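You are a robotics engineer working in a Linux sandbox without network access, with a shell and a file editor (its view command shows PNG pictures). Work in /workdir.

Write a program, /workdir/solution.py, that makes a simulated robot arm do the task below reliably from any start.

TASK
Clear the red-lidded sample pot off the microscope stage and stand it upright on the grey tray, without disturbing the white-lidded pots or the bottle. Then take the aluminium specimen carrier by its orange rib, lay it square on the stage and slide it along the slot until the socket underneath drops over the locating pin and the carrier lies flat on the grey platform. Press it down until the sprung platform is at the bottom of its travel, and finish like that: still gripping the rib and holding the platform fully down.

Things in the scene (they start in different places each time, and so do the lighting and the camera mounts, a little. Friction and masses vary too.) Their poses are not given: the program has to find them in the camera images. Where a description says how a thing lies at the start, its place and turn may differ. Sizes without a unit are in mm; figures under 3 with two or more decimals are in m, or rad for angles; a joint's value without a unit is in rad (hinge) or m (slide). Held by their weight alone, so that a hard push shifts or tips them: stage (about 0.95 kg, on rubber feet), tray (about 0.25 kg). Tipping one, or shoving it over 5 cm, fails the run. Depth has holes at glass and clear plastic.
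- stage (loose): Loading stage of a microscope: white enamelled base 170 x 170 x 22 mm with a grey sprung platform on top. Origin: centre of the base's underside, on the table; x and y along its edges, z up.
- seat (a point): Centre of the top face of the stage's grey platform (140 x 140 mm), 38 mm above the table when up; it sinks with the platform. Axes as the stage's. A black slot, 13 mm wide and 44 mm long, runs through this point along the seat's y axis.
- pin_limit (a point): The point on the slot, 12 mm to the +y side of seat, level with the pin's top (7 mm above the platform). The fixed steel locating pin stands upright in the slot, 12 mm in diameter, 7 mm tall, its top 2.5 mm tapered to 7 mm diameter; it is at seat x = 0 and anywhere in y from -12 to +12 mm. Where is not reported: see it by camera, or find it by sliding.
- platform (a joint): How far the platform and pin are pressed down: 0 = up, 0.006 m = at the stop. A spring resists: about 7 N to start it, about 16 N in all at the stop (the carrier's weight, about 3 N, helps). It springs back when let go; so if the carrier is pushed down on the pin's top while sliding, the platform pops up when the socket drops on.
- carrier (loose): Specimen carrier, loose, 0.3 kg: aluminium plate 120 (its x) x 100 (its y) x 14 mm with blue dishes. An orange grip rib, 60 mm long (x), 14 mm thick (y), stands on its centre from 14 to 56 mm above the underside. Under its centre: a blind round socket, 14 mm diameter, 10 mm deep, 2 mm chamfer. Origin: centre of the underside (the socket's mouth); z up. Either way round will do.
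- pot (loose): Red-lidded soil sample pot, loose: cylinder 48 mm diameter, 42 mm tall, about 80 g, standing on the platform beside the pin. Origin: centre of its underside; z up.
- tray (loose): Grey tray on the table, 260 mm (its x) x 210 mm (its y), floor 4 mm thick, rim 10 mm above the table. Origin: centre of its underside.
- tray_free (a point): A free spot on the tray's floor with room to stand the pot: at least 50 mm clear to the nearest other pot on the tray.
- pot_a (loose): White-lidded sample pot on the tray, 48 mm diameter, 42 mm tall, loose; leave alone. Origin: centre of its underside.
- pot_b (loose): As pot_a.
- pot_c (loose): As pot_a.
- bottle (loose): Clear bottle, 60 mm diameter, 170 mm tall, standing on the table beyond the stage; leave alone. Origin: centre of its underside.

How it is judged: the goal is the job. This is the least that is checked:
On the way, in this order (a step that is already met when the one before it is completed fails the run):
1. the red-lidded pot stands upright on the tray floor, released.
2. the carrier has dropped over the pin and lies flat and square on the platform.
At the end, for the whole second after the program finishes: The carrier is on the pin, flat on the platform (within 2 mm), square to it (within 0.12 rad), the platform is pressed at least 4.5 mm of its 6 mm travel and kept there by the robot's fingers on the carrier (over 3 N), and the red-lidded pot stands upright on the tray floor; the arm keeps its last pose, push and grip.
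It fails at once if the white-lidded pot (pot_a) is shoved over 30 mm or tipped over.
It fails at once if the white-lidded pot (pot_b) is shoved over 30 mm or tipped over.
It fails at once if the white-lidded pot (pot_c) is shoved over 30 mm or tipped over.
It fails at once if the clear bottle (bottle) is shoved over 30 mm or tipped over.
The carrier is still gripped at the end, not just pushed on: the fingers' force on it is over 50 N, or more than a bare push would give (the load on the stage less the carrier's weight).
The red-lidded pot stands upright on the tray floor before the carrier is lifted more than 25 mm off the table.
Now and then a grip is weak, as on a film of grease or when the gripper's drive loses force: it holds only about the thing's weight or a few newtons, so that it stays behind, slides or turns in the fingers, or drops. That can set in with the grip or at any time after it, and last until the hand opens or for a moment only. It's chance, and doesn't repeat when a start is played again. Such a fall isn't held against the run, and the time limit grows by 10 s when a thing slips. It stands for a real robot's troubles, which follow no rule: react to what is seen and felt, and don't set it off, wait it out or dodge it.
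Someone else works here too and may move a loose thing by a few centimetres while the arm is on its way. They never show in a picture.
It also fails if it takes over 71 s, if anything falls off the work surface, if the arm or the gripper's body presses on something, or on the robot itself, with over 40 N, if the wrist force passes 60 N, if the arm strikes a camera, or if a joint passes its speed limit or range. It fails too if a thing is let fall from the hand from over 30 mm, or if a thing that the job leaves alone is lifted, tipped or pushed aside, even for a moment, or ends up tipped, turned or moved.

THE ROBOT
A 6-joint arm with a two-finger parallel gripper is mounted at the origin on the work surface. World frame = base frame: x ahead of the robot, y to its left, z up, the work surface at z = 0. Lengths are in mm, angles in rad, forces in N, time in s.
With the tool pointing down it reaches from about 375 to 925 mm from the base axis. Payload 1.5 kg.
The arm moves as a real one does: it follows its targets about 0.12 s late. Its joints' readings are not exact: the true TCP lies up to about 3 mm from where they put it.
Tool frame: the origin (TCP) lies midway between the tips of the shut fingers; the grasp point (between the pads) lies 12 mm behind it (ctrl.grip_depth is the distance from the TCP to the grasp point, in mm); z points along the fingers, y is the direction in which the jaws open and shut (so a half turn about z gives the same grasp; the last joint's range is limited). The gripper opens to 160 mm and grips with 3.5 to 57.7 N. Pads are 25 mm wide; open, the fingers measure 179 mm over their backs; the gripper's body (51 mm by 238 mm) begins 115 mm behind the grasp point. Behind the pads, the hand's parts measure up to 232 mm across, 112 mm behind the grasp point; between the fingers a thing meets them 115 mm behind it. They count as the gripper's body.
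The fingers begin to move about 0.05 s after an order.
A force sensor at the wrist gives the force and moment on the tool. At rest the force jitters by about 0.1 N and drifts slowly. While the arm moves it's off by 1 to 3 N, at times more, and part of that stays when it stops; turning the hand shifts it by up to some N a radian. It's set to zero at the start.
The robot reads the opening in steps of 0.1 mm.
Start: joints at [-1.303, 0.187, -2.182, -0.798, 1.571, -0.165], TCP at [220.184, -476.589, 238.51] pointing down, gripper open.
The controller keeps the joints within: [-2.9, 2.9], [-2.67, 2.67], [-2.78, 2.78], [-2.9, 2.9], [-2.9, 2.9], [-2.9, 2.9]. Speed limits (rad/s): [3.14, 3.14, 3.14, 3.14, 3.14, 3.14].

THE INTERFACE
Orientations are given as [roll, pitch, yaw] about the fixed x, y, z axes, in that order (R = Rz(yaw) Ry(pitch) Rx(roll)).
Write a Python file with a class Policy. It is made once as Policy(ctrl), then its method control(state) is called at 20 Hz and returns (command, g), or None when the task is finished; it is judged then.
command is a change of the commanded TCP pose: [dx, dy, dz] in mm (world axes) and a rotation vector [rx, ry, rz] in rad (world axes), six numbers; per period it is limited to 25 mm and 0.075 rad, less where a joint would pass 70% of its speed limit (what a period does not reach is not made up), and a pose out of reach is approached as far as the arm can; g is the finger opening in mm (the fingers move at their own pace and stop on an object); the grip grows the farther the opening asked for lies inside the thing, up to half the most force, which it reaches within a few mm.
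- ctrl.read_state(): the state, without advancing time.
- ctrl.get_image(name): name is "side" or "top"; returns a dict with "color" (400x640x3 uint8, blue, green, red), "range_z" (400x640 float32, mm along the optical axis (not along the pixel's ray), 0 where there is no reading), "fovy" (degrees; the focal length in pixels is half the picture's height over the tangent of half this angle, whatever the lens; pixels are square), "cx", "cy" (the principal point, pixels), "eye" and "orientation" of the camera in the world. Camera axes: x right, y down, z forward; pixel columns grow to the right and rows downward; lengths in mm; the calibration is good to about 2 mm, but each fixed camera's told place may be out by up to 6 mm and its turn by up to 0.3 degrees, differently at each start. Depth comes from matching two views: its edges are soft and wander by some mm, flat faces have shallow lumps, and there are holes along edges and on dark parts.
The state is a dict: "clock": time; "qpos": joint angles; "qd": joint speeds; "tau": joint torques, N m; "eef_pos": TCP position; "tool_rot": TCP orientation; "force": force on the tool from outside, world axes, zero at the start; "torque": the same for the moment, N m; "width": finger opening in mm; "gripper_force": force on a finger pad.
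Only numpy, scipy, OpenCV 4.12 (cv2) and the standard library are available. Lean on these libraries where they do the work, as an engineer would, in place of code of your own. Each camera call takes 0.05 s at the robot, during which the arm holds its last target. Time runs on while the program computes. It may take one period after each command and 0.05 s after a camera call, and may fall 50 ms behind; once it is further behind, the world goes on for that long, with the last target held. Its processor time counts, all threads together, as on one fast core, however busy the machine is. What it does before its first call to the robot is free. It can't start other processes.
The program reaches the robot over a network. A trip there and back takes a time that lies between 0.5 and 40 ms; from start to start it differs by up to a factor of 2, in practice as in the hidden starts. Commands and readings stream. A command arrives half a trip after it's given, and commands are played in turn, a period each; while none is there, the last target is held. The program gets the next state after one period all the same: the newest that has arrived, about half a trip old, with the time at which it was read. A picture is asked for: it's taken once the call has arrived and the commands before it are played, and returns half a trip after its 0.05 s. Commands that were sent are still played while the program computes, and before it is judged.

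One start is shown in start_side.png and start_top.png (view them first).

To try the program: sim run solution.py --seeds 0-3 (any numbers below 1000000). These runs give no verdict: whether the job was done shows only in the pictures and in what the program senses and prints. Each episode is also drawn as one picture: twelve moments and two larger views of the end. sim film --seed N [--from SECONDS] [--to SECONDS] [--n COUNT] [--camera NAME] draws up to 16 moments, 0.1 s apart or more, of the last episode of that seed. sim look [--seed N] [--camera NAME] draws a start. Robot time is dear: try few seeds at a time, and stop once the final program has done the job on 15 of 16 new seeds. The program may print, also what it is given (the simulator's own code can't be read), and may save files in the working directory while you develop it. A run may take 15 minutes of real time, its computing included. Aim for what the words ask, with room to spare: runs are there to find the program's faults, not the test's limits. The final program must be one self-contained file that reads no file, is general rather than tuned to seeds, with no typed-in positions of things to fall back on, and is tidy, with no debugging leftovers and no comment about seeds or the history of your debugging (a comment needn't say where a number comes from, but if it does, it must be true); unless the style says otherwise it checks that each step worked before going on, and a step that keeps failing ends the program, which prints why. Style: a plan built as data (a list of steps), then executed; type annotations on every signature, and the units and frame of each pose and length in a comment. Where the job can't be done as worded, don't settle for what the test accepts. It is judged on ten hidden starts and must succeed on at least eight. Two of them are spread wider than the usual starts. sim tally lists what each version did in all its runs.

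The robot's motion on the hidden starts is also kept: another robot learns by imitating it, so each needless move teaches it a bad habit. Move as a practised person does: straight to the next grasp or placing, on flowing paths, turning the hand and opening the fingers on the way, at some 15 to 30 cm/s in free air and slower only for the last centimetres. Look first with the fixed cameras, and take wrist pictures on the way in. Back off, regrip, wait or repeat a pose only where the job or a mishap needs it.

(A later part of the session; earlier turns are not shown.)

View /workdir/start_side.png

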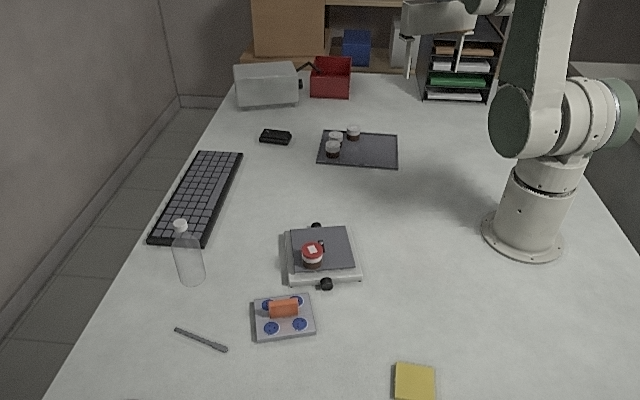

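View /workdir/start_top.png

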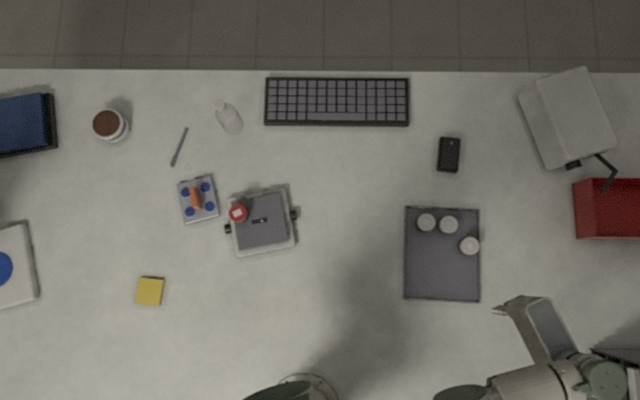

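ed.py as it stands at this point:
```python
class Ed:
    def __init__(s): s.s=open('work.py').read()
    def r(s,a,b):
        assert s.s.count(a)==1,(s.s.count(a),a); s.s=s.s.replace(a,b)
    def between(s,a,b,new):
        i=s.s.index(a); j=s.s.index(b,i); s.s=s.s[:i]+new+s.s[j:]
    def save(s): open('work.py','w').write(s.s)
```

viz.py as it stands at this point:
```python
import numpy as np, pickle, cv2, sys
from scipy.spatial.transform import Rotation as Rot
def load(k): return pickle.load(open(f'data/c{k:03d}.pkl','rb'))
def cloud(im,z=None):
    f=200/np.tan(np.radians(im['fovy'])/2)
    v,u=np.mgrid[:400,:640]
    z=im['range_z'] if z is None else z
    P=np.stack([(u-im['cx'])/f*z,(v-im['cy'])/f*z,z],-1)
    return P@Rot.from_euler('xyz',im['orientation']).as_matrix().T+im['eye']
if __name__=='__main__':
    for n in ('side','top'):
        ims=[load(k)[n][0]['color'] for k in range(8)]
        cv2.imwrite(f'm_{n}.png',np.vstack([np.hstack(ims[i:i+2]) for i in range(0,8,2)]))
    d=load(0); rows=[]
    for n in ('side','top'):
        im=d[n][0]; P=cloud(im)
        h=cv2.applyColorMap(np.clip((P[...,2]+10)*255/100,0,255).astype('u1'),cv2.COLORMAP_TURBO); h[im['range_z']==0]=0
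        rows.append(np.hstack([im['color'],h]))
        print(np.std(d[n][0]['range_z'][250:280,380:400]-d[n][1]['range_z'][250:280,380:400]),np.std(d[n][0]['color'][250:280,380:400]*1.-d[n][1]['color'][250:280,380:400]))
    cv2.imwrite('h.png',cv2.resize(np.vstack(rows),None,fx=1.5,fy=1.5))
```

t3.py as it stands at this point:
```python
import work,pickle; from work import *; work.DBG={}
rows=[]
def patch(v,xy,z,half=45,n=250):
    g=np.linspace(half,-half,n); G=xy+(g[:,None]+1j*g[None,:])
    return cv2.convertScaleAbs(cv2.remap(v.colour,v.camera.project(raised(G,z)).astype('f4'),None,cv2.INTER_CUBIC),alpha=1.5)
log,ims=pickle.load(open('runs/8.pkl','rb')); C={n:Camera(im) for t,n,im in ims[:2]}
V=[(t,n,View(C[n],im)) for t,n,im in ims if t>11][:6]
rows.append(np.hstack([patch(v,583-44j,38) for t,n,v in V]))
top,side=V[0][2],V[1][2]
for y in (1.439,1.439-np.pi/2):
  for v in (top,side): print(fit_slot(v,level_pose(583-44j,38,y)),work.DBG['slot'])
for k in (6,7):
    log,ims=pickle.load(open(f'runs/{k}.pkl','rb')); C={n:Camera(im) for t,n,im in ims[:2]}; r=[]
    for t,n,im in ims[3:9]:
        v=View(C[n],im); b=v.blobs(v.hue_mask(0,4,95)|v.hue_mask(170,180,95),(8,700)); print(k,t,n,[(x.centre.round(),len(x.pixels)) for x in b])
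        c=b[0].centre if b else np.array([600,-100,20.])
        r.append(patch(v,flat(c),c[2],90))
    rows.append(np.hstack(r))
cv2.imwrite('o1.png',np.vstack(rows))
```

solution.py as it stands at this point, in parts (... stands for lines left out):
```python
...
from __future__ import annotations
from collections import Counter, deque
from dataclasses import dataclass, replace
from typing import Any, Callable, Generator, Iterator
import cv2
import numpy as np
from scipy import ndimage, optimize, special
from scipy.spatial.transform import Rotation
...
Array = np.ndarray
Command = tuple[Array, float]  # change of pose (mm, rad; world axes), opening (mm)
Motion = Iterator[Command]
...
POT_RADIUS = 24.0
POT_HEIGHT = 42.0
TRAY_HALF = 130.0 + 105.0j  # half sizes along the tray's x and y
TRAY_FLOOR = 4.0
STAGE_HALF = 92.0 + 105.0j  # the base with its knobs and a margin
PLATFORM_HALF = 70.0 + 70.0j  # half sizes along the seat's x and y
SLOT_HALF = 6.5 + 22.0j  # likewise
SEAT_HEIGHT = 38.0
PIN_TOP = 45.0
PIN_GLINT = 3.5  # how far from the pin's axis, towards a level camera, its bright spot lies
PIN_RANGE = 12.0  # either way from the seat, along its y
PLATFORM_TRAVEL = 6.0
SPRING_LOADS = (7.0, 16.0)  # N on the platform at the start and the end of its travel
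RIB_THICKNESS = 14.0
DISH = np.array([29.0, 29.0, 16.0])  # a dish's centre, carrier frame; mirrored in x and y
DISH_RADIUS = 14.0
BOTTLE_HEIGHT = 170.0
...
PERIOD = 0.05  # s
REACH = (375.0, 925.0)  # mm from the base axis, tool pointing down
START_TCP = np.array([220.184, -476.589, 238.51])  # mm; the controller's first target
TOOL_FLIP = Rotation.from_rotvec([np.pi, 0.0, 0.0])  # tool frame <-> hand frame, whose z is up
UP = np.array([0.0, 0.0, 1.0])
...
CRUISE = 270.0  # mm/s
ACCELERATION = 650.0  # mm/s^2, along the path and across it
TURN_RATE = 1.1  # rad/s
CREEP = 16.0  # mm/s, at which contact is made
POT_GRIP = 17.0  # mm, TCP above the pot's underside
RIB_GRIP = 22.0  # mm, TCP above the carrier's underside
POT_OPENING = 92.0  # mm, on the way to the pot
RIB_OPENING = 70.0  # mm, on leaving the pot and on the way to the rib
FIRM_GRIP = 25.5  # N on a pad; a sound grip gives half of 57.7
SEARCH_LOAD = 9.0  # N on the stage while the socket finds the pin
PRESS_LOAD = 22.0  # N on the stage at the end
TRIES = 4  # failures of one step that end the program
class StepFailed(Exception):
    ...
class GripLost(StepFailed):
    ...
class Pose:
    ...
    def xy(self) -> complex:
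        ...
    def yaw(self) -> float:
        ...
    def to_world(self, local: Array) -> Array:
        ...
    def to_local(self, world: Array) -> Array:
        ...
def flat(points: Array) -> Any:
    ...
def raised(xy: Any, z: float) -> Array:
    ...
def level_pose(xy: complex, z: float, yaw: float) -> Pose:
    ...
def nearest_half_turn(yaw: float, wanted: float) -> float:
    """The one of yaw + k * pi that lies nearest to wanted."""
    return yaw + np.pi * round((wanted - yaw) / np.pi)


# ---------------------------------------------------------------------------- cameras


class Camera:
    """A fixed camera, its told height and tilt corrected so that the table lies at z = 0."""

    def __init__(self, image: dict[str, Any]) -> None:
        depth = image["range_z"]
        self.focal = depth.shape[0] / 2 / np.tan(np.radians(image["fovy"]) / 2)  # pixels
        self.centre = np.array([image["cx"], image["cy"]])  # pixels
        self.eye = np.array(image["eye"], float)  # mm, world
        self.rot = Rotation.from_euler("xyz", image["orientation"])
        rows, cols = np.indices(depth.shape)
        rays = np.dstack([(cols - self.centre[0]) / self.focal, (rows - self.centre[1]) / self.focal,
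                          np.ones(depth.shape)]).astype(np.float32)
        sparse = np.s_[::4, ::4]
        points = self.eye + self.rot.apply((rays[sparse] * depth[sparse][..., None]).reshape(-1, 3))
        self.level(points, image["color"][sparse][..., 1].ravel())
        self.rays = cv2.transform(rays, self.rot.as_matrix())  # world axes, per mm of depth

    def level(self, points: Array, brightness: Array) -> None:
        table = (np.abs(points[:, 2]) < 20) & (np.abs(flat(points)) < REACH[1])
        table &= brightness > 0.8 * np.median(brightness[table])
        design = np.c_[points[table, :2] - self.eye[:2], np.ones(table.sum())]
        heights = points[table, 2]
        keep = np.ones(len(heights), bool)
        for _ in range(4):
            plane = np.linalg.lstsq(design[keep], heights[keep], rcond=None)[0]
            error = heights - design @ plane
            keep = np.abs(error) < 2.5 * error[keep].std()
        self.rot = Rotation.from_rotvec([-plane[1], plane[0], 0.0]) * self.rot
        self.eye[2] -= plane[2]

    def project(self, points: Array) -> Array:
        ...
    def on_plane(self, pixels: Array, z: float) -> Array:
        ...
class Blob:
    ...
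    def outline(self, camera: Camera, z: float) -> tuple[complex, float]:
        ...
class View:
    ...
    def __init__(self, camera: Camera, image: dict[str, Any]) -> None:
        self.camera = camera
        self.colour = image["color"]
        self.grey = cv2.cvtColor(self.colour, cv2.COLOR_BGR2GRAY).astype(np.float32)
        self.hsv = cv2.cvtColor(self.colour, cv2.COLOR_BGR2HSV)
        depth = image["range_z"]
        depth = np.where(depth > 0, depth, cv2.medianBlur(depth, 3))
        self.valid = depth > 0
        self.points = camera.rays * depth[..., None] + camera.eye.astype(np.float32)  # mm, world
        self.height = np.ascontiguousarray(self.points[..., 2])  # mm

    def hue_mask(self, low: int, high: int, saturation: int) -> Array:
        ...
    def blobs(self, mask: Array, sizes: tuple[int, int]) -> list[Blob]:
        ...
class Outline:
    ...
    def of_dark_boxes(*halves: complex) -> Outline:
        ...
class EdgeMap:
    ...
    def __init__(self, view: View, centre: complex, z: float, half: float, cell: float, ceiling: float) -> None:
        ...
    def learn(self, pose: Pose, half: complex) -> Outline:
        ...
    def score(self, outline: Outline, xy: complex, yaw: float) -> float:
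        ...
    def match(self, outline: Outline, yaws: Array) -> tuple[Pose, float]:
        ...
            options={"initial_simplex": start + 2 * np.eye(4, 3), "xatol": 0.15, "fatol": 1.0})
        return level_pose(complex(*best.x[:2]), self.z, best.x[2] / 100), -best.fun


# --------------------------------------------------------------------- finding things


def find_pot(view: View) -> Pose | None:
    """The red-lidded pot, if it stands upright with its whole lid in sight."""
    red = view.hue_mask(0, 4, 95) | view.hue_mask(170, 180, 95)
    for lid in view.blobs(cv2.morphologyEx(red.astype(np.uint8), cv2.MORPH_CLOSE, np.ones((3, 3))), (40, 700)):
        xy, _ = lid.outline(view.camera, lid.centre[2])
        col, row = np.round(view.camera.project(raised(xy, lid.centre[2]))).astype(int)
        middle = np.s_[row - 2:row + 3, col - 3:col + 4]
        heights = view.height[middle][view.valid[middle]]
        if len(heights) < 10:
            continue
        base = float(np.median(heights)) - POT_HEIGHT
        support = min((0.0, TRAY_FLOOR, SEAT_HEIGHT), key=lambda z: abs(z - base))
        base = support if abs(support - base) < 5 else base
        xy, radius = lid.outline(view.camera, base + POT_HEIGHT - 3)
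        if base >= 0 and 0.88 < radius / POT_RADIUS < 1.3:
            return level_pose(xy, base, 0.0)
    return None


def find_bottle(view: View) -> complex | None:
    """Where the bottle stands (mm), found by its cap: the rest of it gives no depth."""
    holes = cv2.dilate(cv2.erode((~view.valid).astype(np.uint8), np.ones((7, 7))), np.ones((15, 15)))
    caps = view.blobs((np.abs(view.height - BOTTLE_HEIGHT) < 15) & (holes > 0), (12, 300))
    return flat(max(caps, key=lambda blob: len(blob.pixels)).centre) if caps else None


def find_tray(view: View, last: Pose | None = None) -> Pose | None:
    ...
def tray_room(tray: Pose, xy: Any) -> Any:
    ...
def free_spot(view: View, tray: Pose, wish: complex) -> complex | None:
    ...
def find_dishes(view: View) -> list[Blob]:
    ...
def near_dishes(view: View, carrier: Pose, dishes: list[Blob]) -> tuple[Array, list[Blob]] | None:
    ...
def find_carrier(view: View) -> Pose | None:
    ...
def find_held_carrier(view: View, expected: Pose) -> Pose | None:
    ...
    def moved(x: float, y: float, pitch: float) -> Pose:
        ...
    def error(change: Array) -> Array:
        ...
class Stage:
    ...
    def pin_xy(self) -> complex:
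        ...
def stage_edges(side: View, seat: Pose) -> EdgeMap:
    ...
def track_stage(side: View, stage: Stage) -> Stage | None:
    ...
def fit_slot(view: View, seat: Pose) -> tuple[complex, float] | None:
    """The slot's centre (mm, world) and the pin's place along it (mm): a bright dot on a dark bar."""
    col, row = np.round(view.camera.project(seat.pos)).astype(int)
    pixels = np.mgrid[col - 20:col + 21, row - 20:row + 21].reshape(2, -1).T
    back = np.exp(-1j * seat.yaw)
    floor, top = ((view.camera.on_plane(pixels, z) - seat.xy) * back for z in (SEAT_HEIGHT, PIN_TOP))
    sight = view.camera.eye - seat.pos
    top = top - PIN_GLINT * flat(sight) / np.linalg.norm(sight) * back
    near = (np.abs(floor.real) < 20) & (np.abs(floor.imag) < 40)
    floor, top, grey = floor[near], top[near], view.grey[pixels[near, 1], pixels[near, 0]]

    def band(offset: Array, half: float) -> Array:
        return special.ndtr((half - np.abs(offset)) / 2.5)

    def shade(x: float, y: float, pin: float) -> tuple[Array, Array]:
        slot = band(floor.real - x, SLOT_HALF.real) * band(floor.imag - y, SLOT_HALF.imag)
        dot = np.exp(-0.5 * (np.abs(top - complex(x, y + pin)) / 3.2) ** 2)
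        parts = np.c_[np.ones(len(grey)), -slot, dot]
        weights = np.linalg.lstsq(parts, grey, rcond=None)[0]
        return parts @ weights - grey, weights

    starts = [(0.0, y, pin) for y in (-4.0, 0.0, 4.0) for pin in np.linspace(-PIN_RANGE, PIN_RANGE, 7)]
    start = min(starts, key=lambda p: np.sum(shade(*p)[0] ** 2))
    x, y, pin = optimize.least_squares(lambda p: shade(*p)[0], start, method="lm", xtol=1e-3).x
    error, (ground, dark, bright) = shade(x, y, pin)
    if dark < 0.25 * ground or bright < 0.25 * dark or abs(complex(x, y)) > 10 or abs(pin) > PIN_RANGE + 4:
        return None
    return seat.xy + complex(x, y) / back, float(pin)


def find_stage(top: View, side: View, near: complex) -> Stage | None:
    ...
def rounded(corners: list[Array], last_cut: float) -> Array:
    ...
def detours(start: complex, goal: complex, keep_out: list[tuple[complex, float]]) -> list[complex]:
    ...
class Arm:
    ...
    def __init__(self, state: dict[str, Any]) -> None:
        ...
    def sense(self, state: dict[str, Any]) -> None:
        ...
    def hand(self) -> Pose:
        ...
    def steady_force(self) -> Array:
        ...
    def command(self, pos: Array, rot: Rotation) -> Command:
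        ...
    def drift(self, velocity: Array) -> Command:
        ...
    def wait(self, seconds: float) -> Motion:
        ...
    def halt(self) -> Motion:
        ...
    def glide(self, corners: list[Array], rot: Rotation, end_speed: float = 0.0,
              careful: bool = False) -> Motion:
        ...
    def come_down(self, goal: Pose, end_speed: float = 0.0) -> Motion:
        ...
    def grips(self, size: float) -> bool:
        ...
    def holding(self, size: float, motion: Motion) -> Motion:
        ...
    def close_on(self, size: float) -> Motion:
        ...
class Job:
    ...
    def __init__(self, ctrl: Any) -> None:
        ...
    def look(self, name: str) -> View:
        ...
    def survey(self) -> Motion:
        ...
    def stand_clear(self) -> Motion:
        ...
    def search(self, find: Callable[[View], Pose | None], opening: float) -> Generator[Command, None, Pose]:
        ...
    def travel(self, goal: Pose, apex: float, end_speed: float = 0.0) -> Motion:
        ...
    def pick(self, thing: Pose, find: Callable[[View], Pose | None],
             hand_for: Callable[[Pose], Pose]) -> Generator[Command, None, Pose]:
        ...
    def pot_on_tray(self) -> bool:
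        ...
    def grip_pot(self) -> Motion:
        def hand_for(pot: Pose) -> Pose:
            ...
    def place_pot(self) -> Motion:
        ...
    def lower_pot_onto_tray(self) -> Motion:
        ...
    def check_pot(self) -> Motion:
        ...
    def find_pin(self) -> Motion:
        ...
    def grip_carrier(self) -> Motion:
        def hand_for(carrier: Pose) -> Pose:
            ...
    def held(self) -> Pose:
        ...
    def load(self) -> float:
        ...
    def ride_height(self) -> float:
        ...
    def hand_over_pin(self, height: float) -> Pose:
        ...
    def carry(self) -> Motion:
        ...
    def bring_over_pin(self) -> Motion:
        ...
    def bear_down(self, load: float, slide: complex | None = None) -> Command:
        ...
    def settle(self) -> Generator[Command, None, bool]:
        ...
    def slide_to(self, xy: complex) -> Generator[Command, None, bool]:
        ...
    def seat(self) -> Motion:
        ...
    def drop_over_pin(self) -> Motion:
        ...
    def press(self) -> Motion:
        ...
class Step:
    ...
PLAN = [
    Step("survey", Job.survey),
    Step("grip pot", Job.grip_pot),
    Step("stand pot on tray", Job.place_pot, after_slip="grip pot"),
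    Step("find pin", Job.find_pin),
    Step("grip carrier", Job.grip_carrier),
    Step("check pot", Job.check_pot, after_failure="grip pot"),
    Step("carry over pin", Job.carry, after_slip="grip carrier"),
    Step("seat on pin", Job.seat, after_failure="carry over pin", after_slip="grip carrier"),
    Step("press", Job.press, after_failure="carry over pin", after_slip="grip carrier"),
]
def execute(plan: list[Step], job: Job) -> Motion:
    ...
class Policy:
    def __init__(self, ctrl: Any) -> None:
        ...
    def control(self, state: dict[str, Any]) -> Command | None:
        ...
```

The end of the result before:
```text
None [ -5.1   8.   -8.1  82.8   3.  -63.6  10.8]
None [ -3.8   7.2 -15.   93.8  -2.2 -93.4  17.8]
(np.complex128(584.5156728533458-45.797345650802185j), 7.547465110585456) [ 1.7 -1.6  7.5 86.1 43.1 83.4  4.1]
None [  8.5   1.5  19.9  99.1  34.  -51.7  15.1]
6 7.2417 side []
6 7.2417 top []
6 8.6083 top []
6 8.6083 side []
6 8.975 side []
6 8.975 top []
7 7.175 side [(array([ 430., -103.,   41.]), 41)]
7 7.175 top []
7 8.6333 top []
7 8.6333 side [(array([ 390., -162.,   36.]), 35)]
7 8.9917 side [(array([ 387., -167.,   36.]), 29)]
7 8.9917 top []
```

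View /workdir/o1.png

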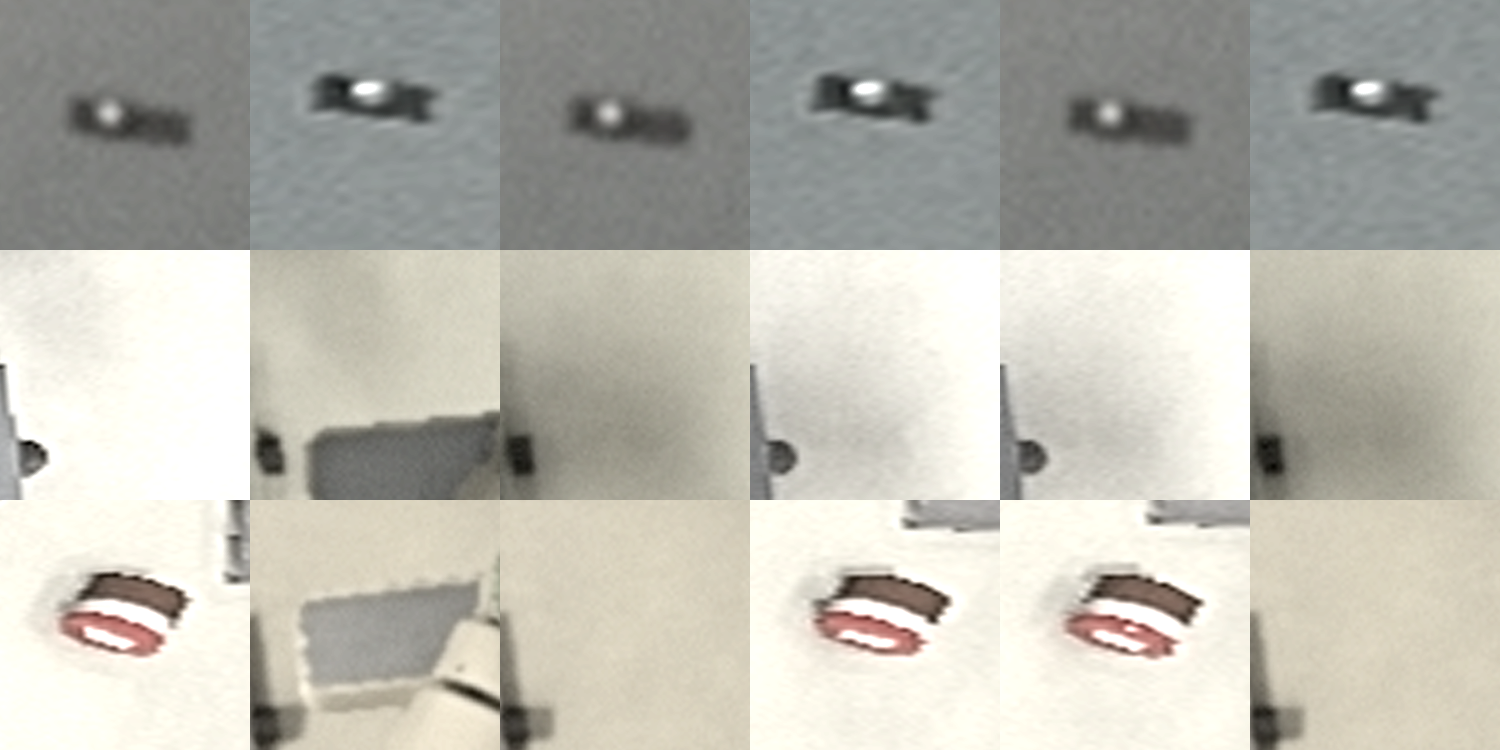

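```bash
cd /workdir; python3 - <<'E'
from ed import Ed
e=Ed()
e.between("def find_pot(","def find_bottle",'''def red_mask(view: View, saturation: int) -> Array:
    return view.hue_mask(0, 4, saturation) | view.hue_mask(168, 180, saturation)


def find_pot(view: View) -> Pose | None:
    """The red-lidded pot, if it stands upright with its whole lid in sight."""
    for lid in view.blobs(red_mask(view, 70), (40, 700)):
        xy, _ = lid.outline(view.camera, lid.centre[2])
        col, row = np.round(view.camera.project(raised(xy, lid.centre[2]))).astype(int)
        middle = np.s_[row - 2:row + 3, col - 3:col + 4]
        heights = view.height[middle][view.valid[middle]]
        if len(heights) < 10:
            continue
        base = float(np.median(heights)) - POT_HEIGHT
        support = min((0.0, TRAY_FLOOR, SEAT_HEIGHT), key=lambda z: abs(z - base))
        base = support if abs(support - base) < 5 else base
        xy, radius = lid.outline(view.camera, base + POT_HEIGHT - 3)
        DBG['pot']=np.median(heights),radius
        if base >= 0 and 0.88 < radius / POT_RADIUS < 1.3:
            return level_pose(xy, base, 0.0)
    return None


def find_fallen_pot(top: View) -> Pose | None:
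    """The red-lidded pot lying on its side: a red band next to a brown one, seen from above.

    The pose is that of its middle, with x pointing to the lid.
    """
    dishes = find_dishes(top)
    for lid in sorted(top.blobs(red_mask(top, 50), (12, 250)), key=lambda blob: -len(blob.pixels)):
        if lid.centre[2] < 15 or any(abs(flat(dish.centre - lid.centre)) < 45 for dish in dishes):
            continue
        near = (np.abs(flat(top.points) - flat(lid.centre)) < 45) & (top.height < lid.centre[2] + 25)
        crest = np.percentile(top.height[near], 93)
        body = near & (top.height > crest - 14)
        soil = body & (top.grey < np.percentile(top.grey[body], 35)) & ~red_mask(top, 50)
        if soil.sum() < 15:
            continue
        middle = flat(top.points[body]).mean()
        band, dark = (top.camera.on_plane(pixels, crest - 8).mean()
                      for pixels in (lid.pixels, np.argwhere(soil)[:, ::-1]))
        DBG['fallen']=crest,middle,band,dark,abs(band-dark)
        if 15 < abs(band - dark) < 40:
            return level_pose(middle, max(POT_RADIUS, crest - POT_RADIUS), np.angle(band - dark))
    return None


''')
e.between("    starts = [(0.0, y, pin)","    x, y, pin = optimize",'''    shifts = np.arange(-9.0, 10.0, 1.5)
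    darkness = (band(floor.real - shifts[:, None], SLOT_HALF.real) * np.maximum(np.median(grey) - grey, 0)
                @ band(floor.imag - shifts[:, None], SLOT_HALF.imag).T)
    x, y = shifts[list(np.unravel_index(darkness.argmax(), darkness.shape))]
    starts = [(x, y, pin) for pin in np.linspace(-PIN_RANGE, PIN_RANGE, 9)]
    start = max(starts, key=lambda p: shade(*p)[1][2])
''')
e.r("abs(complex(x, y)) > 10","abs(complex(x, y)) > 14")
e.r("(np.abs(floor.real) < 20) & (np.abs(floor.imag) < 40)","(np.abs(floor.real) < 24) & (np.abs(floor.imag) < 42)")
e.save()
E
cat > t4.py <<'E'
import work,pickle,os; from work import *; work.DBG=D={}
from viz import load
np.set_printoptions(suppress=True,precision=1,linewidth=200)
def run(k):
    log,ims=pickle.load(open(f'runs/{k}.pkl','rb')); C={n:Camera(im) for t,n,im in ims[:2]}
    return [(t,n,View(C[n],im)) for t,n,im in ims]
if __name__=='__main__':
  for k in range(len(os.listdir('runs'))):
    V=run(k); o=[]
    for t,n,v in V:
        D.clear(); p=find_pot(v)
        if p: o.append(f"{n[0]}{D['pot'][1]:.1f}")
        elif 'pot' in D: o.append(f"({n[0]}{D['pot'][0]:.0f},{D['pot'][1]:.1f})")
        if n=='top' and not p:
            f=find_fallen_pot(v)
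            if f: print('   fallen',t,f.pos,round(f.yaw,2),np.round(D['fallen'],1))
    print(k,*o)
    p=find_pot(V[0][2])
    for (t,n,a),(t2,n2,b) in zip(V[2:],V[3:]):
        if t==t2 and n=='top' and t>6:
            s=find_stage(a,b,p.xy); print('   stage',s and (s.pin,np.round(D['pins'][0],1),np.round(D['pins'][1],1)),D.get('slot_top'),D['slot']); break
E
python3 t4.py
```

```text
0 t26.6 s27.2 s27.0 t26.8 s28.2 s28.2
   stage (1.8751823098089568, array([663.2-102.5j,   1.9  +0.j ]), array([659.9-106.7j,   1.8  +0.j ])) [ -0.2   1.8   1.9  88.8  47.9 117.6   4.1] [ -2.2  -4.9   1.8  99.3  70.6 144.1   8.2]
1 t27.5 s27.1 s26.8 s26.6 t27.1 s26.5 t27.1
   stage (2.171765546819361, array([597.5+137.5j,   2.1  +0.j ]), array([600.7+133.6j,   2.2  +0.j ])) [ -0.3   2.8   2.1  91.5  49.4 117.5   4.2] [  2.2  -4.6   2.2  91.2  65.4 158.9   9.3]
2 t27.3 s26.5 s25.7 t27.7 s25.0 s25.3
   stage (8.087089587102481, array([652.8-83.8j,   8.6 +0.j ]), array([655.2-88.4j,   7.6 +0.j ])) [ 0.9  1.5  8.6 73.4 36.9 44.2  3.1] [  3.4  -4.    7.6  85.1  43.2 101.3   6.8]
3 t26.3 s26.9 s27.0 (s74,93.3) (s29,54.1) s26.7 t27.0 s26.1 s27.0
   stage (6.9266250329076975, array([607.4-52.3j,   6.1 +0.j ]), array([606.8-51.j,   7.8 +0.j])) [ 5.6  1.6  6.1 97.3 53.8 62.7  3.3] [ -0.5   1.4   7.8 115.7  83.  154.6  10.3]
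4 t26.7 s26.5 s25.4 (s49,77.0) (s26,24.9) t28.2 s27.0 s23.9
   stage (-3.151533697165309, array([631.5+87.3j,  -3.3 +0.j ]), array([633.7+89.8j,  -3.  +0.j ])) [ 1.1  4.2 -3.3 79.5 43.8 71.4  3.1] [  1.7   2.9  -3.  106.5  81.3 183.6  13.3]
5 t27.0 s26.5 s26.6 t26.8 s28.1 t27.2 s27.2 s27.3
   stage (-8.89577624802641, array([665.1+19.9j,  -9.6 +0.j ]), array([664.7+18.8j,  -8.2 +0.j ])) [ 0.7  2.6 -9.6 75.6 40.6 59.6  2.9] [ -0.3  -1.1  -8.2 106.7  71.7 139.    9.8]
6 t26.7 s25.9 s26.1
   stage (-8.898142233344387, array([529.7+67.7j,  -8.8 +0.j ]), array([526.+63.6j,  -9. +0.j ])) [-0.6 -0.5 -8.8 56.8 32.9 58.6  3.9] [ -4.2  -3.6  -9.   86.9  37.2 107.8   6.6]
7 t26.2 s24.8 s25.4 (s35,19.3) (s33,18.1) (s33,18.7) (s33,17.5) (s33,19.1) (s33,18.2) (s31,18.3) (s33,18.5)
   stage (-9.008990115885162, array([515.3+72.8j, -10.5 +0.j ]), array([513.6+68.7j,  -7.5 +0.j ])) [  0.5   4.2 -10.5  95.4  50.9  95.7   3.6] [ -2.3  -3.9  -7.5 127.1  67.2 141.7   9.9]
8 t26.6 s25.6 s25.6 s25.6 s25.9 t28.2 s25.9 t28.2 s25.7 t28.4 s25.8 t28.2 s24.9 t28.2 s25.4 t28.2 s25.0 t28.2 s25.4
   stage (7.894491659886031, array([584.5-45.8j,   7.5 +0.j ]), array([593.3-43.6j,   8.3 +0.j ])) [ 6.1  1.9  7.5 85.7 42.5 83.2  3.8] [  8.4   3.3   8.3  99.1  60.3 154.    7.9]
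9 t25.4 s26.7 s26.3 s26.9 s26.5 s26.9 t26.0 s26.9 s27.0 t26.0 s27.1 s26.9
   stage (4.1303919157237, array([601.1+86.1j,   4.3 +0.j ]), array([602.+84.6j,   4. +0.j ])) [-1.9  0.8  4.3 71.5 28.9 55.   3.3] [  1.   -1.5   4.   86.6  60.9 135.1   8.6]
```

```bash
cd /workdir; cat > t5.py <<'E'
from t4 import *
rows=[]
for k,i,c in ((6,-1,None),(7,-1,None)):
    V=[v for t,n,v in run(k) if n=='top']; v=V[-1]; xy={6:450-130j,7:385-170j}[k]
    u,w=v.camera.project(raised(xy,30.)).astype(int); s=np.s_[w-25:w+25,u-25:u+25]
    col=v.colour[s].astype('f4'); red=(col[...,2]-col[...,:2].max(-1))
    g=lambda a:cv2.cvtColor(np.clip(a,0,255).astype('u1'),cv2.COLOR_GRAY2BGR)
    rows.append(cv2.resize(np.hstack([cv2.convertScaleAbs(col,alpha=1.6),g(red_mask(v,50)[s]*255),g(red*6),g(v.height[s]*4)]),None,fx=7,fy=7,interpolation=0))
    print(v.hsv[s][red>red.max()*.7])
cv2.imwrite('o1.png',np.vstack(rows))
o=[]
for k in (3,4):
  for t,n,v in run(k):
    D.clear(); p=find_pot(v)
    if not p and 'pot' in D: im=v.colour.copy(); im[red_mask(v,70)]=(0,255,0); o.append(im)
cv2.imwrite('o2.png',np.vstack([np.hstack(o[:2]),np.hstack(o[2:4])]))
E
python3 t5.py
```

View /workdir/o1.png

View /workdir/o2.png

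```text
[[  6 117  74]
 [  7 118  78]
 [  6 108  87]
 [  6 104  96]
 [  6  98 104]
 [  6  94 109]
 [  6  94 109]
 [  7  90 113]
 [  7  84 121]
 [  7  80 125]
 [  7  71 129]
 [  6 103  82]
 [  6 104  88]
 [  6 104  93]
 [  5 107  93]
 [  5 109  94]
 [  5 107 100]
 [  6 111  99]
 [  5 110 100]
 [  5 116  97]
 [  6 115  95]
 [  7 102 100]
 [  7  93 102]
 [  7  76 114]
 [  7  78 117]
 [  6  79 119]
 [  6  85 117]
 [  6  88 116]
 [  6  90 116]
 [  6  95 113]
 [  6  96 109]
 [  6 103  99]
 [  7  99  95]
 [  7  65 133]
 [  8  67 133]
 [  7  69 130]
 [  8  74 121]]
[[  8  62 132]
 [  7  99  88]
 [  6  95  99]
 [  7  79 116]
 [  6  63 137]
 [  7  96  96]
 [  5 107  93]
 [  5 106  94]
 [  5  96 104]
 [  6  73 125]
 [  7  59 142]
 [  8  73 115]
 [  6  87 108]
 [  6 101 101]
 [  5 111  94]
 [  6 104  98]
 [  6  83 113]
 [  6  66 132]
 [  8  70 120]
 [  7  76 124]
 [  6  83 120]
 [  5  93 107]
 [  5 105  95]
 [  6  98  96]
 [  6  79 113]
 [  7  59 134]
 [  7  61 139]
 [  7  70 131]
 [  6  81 116]
 [  6  97 100]
 [  6 103  92]
 [  5  86 104]
 [  6  71 119]
 [  7  61 137]
 [  7  74 124]
 [  6  92 103]
 [  6 103  92]
 [  6 100  92]
 [  6  83 102]
 [  7  69 126]
 [  6  87 105]
 [  6 115  82]
 [  6 112  80]
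 [  7  96  82]
 [  8  68 124]
 [  7  93  96]
 [  6 107  81]
 [  7 124  66]]
```

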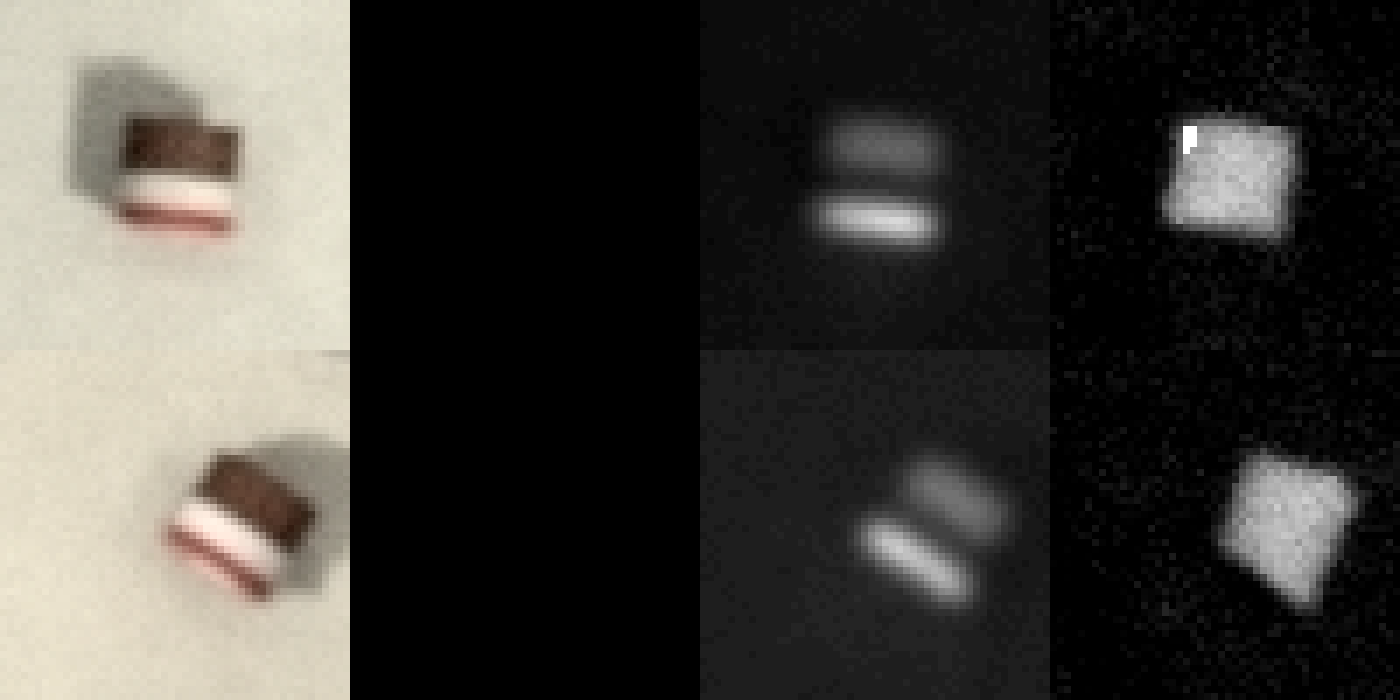

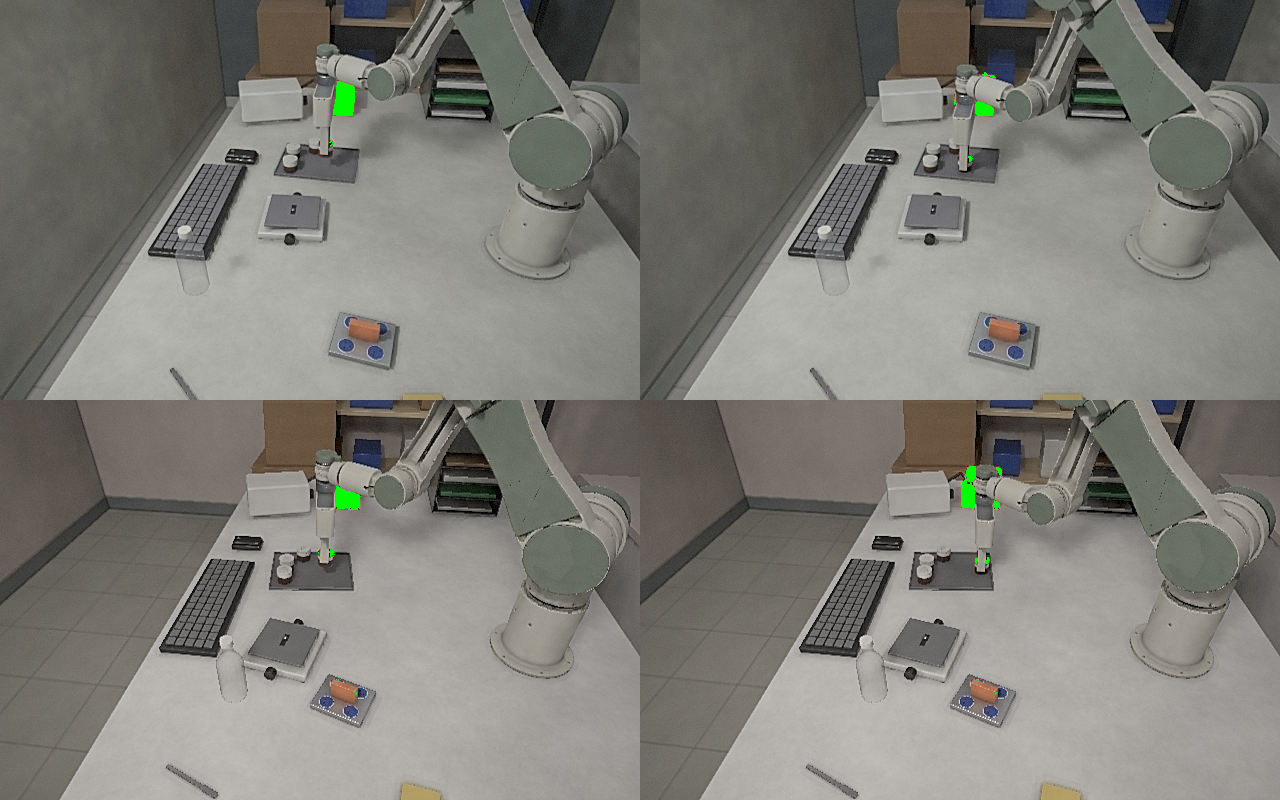

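```bash
cd /workdir; python3 - <<'E'
from ed import Ed
e=Ed()
e.r('''    """A fixed camera, its told height and tilt corrected so that the table lies at z = 0."""''','''    """A fixed camera, corrected so that the table lies at z = 0 and looks a neutral grey."""''')
e.between("        self.level(points, image","        design = ",'''        colours = image["color"][sparse].reshape(-1, 3)
        table = (np.abs(points[:, 2]) < 20) & (np.abs(flat(points)) < REACH[1])
        tint = np.median(colours[table], axis=0)
        self.balance = np.diag(tint.mean() / tint)
        self.level(points[table & (colours[:, 1] > 0.8 * tint[1])])
        self.rays = cv2.transform(rays, self.rot.as_matrix())  # world axes, per mm of depth

    def level(self, table: Array) -> None:
        """Correct the told height and tilt by a plane through points (mm, world) of the table."""
''')
e.r("np.c_[points[table, :2] - self.eye[:2], np.ones(table.sum())]\n        heights = points[table, 2]","np.c_[table[:, :2] - self.eye[:2], np.ones(len(table))]\n        heights = table[:, 2]")
e.r('self.colour = image["color"]','self.colour = cv2.transform(image["color"], camera.balance)')
e.between("def red_mask(","        xy, _ = lid",'''def red_patches(view: View, saturation: int, sizes: tuple[int, int], near: complex, radius: float) -> list[Blob]:
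    """Red patches (sizes in pixels) within radius (mm) of near, the nearest first."""
    red = view.blobs(view.hue_mask(0, 4, saturation) | view.hue_mask(168, 180, saturation), sizes)
    return sorted((blob for blob in red if abs(flat(blob.centre) - near) < radius),
                  key=lambda blob: abs(flat(blob.centre) - near))


def find_pot(view: View, near: complex, radius: float) -> Pose | None:
    """The red-lidded pot within radius (mm) of near, if it stands upright with its whole lid in sight."""
    for lid in red_patches(view, 70, (40, 700), near, radius):
''')
e.r("""        xy, radius = lid.outline(view.camera, base + POT_HEIGHT - 3)
        DBG['pot']=np.median(heights),radius
        if base >= 0 and 0.88 < radius / POT_RADIUS < 1.3:""","""        xy, size = lid.outline(view.camera, base + POT_HEIGHT - 3)
        DBG['pot']=np.median(heights),size
        if base >= 0 and 0.92 < size / POT_RADIUS < 1.35:""")
e.between("def find_fallen_pot(","def find_bottle",'''def find_fallen_pot(top: View, near: complex, radius: float) -> Pose | None:
    """The red-lidded pot lying on its side within radius (mm) of near: a red band beside a dark one.

    The pose is that of its middle, with x pointing to the lid.
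    """
    for lid in sorted(red_patches(top, 55, (20, 250), near, radius), key=lambda blob: -blob.redness(top)):
        around = (np.abs(flat(top.points) - flat(lid.centre)) < 48) & (top.height < lid.centre[2] + 25)
        crest = np.percentile(top.height[around], 93)
        middle = flat(top.points[around & (top.height > crest - 18)]).mean()
        band = top.camera.on_plane(lid.pixels, crest - 8)
        lengthwise = np.mean((band - band.mean()) ** 2)
        to_lid = band.mean() - middle
        DBG['fallen']=crest,middle,to_lid,np.sqrt(abs(lengthwise))
        if crest > 1.6 * POT_RADIUS and 10 < abs(to_lid) < 28 and abs(lengthwise) > 8 ** 2:
            yaw = nearest_half_turn(np.angle(-lengthwise) / 2, np.angle(to_lid))
            return level_pose(middle, max(POT_RADIUS, crest - POT_RADIUS), yaw)
    return None


''')
e.r(''': a red band beside a dark one.''',''', by the lid's red band.''')
e.r("key=lambda blob: -blob.redness(top))","key=redness, reverse=True)")
e.r('''    """
    for lid in sorted(red_patches(top''','''    """
    def redness(blob: Blob) -> float:
        _, green, red = top.colour[blob.pixels[:, 1], blob.pixels[:, 0]].mean(axis=0)
        return red - green

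    for lid in sorted(red_patches(top''')
e.save()
E
cat > t6.py <<'E'
from t4 import *
for k in range(len(os.listdir('runs'))):
    V=run(k); o=[]
    for t,n,v in V[:2]:
        p=find_pot(v,650,400); c=find_carrier(v)
        def hs(P):
            u,w=v.camera.project(P).round().astype(int); return np.median(v.hsv[w-1:w+2,u-1:u+2].reshape(-1,3),0)
        o+= [n,round(D['pot'][1],1),hs(p.pos+[16,0,42]),hs(c.pos+[0,0,56]),hs(c.pos+[0,7 if n=='side' else -7,35]),np.array(D['radii'])]
    print(k,*o)
    for t,n,v in V:
        if n=='top':
            D.clear(); f=find_fallen_pot(v,500-100j,450)
            if f or (k in(6,7)): print('   fallen',t,f and (f.pos,round(f.yaw,2)),np.round(D.get('fallen',0),1))
E
python3 t6.py
```

```text
0 top 25.1 [179. 129. 114.] [  9. 109. 155.] [  9. 100.  89.] [14.4 14.2] side 27.0 [  0. 138. 113.] [ 10. 114. 172.] [  9. 122. 166.] [14.8 14.5]
1 top 27.0 [  0. 120. 124.] [  9. 126. 149.] [  9. 116.  92.] [14.9 15.9] side 27.0 [  0. 128. 128.] [  9. 122. 154.] [  9. 123. 111.] [15.1 15.2]
2 top 25.5 [  0. 122.  95.] [  9. 125. 147.] [  7.  81. 119.] [14.2 14.6] side 25.9 [  0. 105. 107.] [  9. 105. 162.] [  6.  77. 109.] [14.6 14.2]
3 top 25.5 [179. 117. 116.] [  9. 117. 142.] [  8. 115.  74.] [14.1 14.2] side 26.7 [179. 122. 140.] [  9. 125. 177.] [  9. 123. 159.] [14.9 14.7]
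4 top 26.1 [  1. 105.  98.] [ 10. 112. 125.] [ 10. 121.  74.] [13.4 14.1] side 26.1 [  0. 130. 132.] [ 10. 128. 170.] [ 10. 125. 167.] [14.5 14.5]
5 top 26.2 [179. 115. 103.] [  7. 119. 127.] [  7. 131.  74.] [14.8 14.9] side 26.6 [  0. 129. 136.] [  8. 123. 180.] [  8. 120. 157.] [15. 15.]
6 top 26.3 [179. 125. 104.] [ 10. 128.  95.] [ 9. 92. 75.] [13.7 14.5] side 25.6 [179. 101. 142.] [  8.  80. 126.] [ 8. 87. 99.] [14.1 13.7]
   fallen 0.0 None 0
   fallen 7.2417 None [ 45.9  +0.j  459.6-101.7j -23.2  +0.4j   5.6  +0.j ]
   fallen 8.6083 (array([ 450.7, -129.5,   24. ]), 3.05) [ 46.1  +0.j  450.7-129.5j -16.5  +1.5j  10.9  +0.j ]
   fallen 8.975 (array([ 450.2, -127.8,   24. ]), 3.05) [ 45.2  +0.j  450.2-127.8j -15.8  -0.1j  10.8  +0.j ]
   fallen 10.1417 (array([ 450.9, -126.7,   24. ]), 3.05) [ 43.9  +0.j  450.9-126.7j -17.5  +0.1j  11.5  +0.j ]
   fallen 10.5 (array([ 450.6, -128. ,   24. ]), 3.05) [ 44.8  +0.j  450.6-128.j  -17.1  +0.3j  11.   +0.j ]
   fallen 11.6667 (array([ 451. , -127.9,   24. ]), 3.02) [ 44.   +0.j  451. -127.9j -17.4  -0.7j  10.8  +0.j ]
   fallen 12.0333 (array([ 450.8, -128.1,   24. ]), 3.02) [ 44.5  +0.j  450.8-128.1j -17.2  -0.4j  10.8  +0.j ]
   fallen 13.2 (array([ 449.8, -129. ,   24. ]), 3.05) [ 46.8  +0.j  449.8-129.j  -15.7  +2.1j  10.2  +0.j ]
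7 top 25.7 [179. 112.  99.] [  8. 106. 147.] [  9. 132.  91.] [14.  14.3] side 24.1 [179.  90. 139.] [  8.  99. 187.] [  8.  97. 155.] [13.7 14.4]
   fallen 0.0 None 0
   fallen 7.175 None 0
   fallen 8.6333 (array([ 394.9, -176.6,   24. ]), 2.52) [ 44.4  +0.j  394.9-176.6j -10.8  +7.7j  11.3  +0.j ]
   fallen 8.9917 (array([ 389.7, -187. ,   24. ]), 2.55) [ 44.4  +0.j  389.7-187.j  -11.2  +9.8j  11.4  +0.j ]
   fallen 10.15 (array([ 388. , -191.3,   24. ]), 2.58) [ 44.5  +0.j  388. -191.3j -13.5  +8.2j  11.7  +0.j ]
   fallen 10.5083 (array([ 388.7, -191.6,   24. ]), 2.55) [ 45.   +0.j  388.7-191.6j -14.4  +8.7j  11.4  +0.j ]
   fallen 11.6667 (array([ 388.1, -191.5,   24. ]), 2.55) [ 44.   +0.j  388.1-191.5j -13.8  +8.4j  11.6  +0.j ]
   fallen 12.025 (array([ 387.3, -191.6,   24. ]), 2.55) [ 43.3  +0.j  387.3-191.6j -12.9  +8.5j  11.6  +0.j ]
   fallen 13.175 (array([ 388.6, -191.1,   24. ]), 2.56) [ 44.7  +0.j  388.6-191.1j -13.6  +9.j   11.   +0.j ]
8 top 25.6 [179. 117. 121.] [ 10. 117. 130.] [ 8. 85. 87.] [15.2 15.2] side 25.6 [  0. 128. 139.] [  9.  97. 157.] [  9. 100. 120.] [14.8 14.7]
9 top 24.7 [  1. 114. 107.] [ 10. 115. 138.] [ 10.  84. 109.] [13.3 13.5] side 26.3 [  0. 131. 138.] [ 10. 116. 173.] [  9. 111. 121.] [14.6 15. ]
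```

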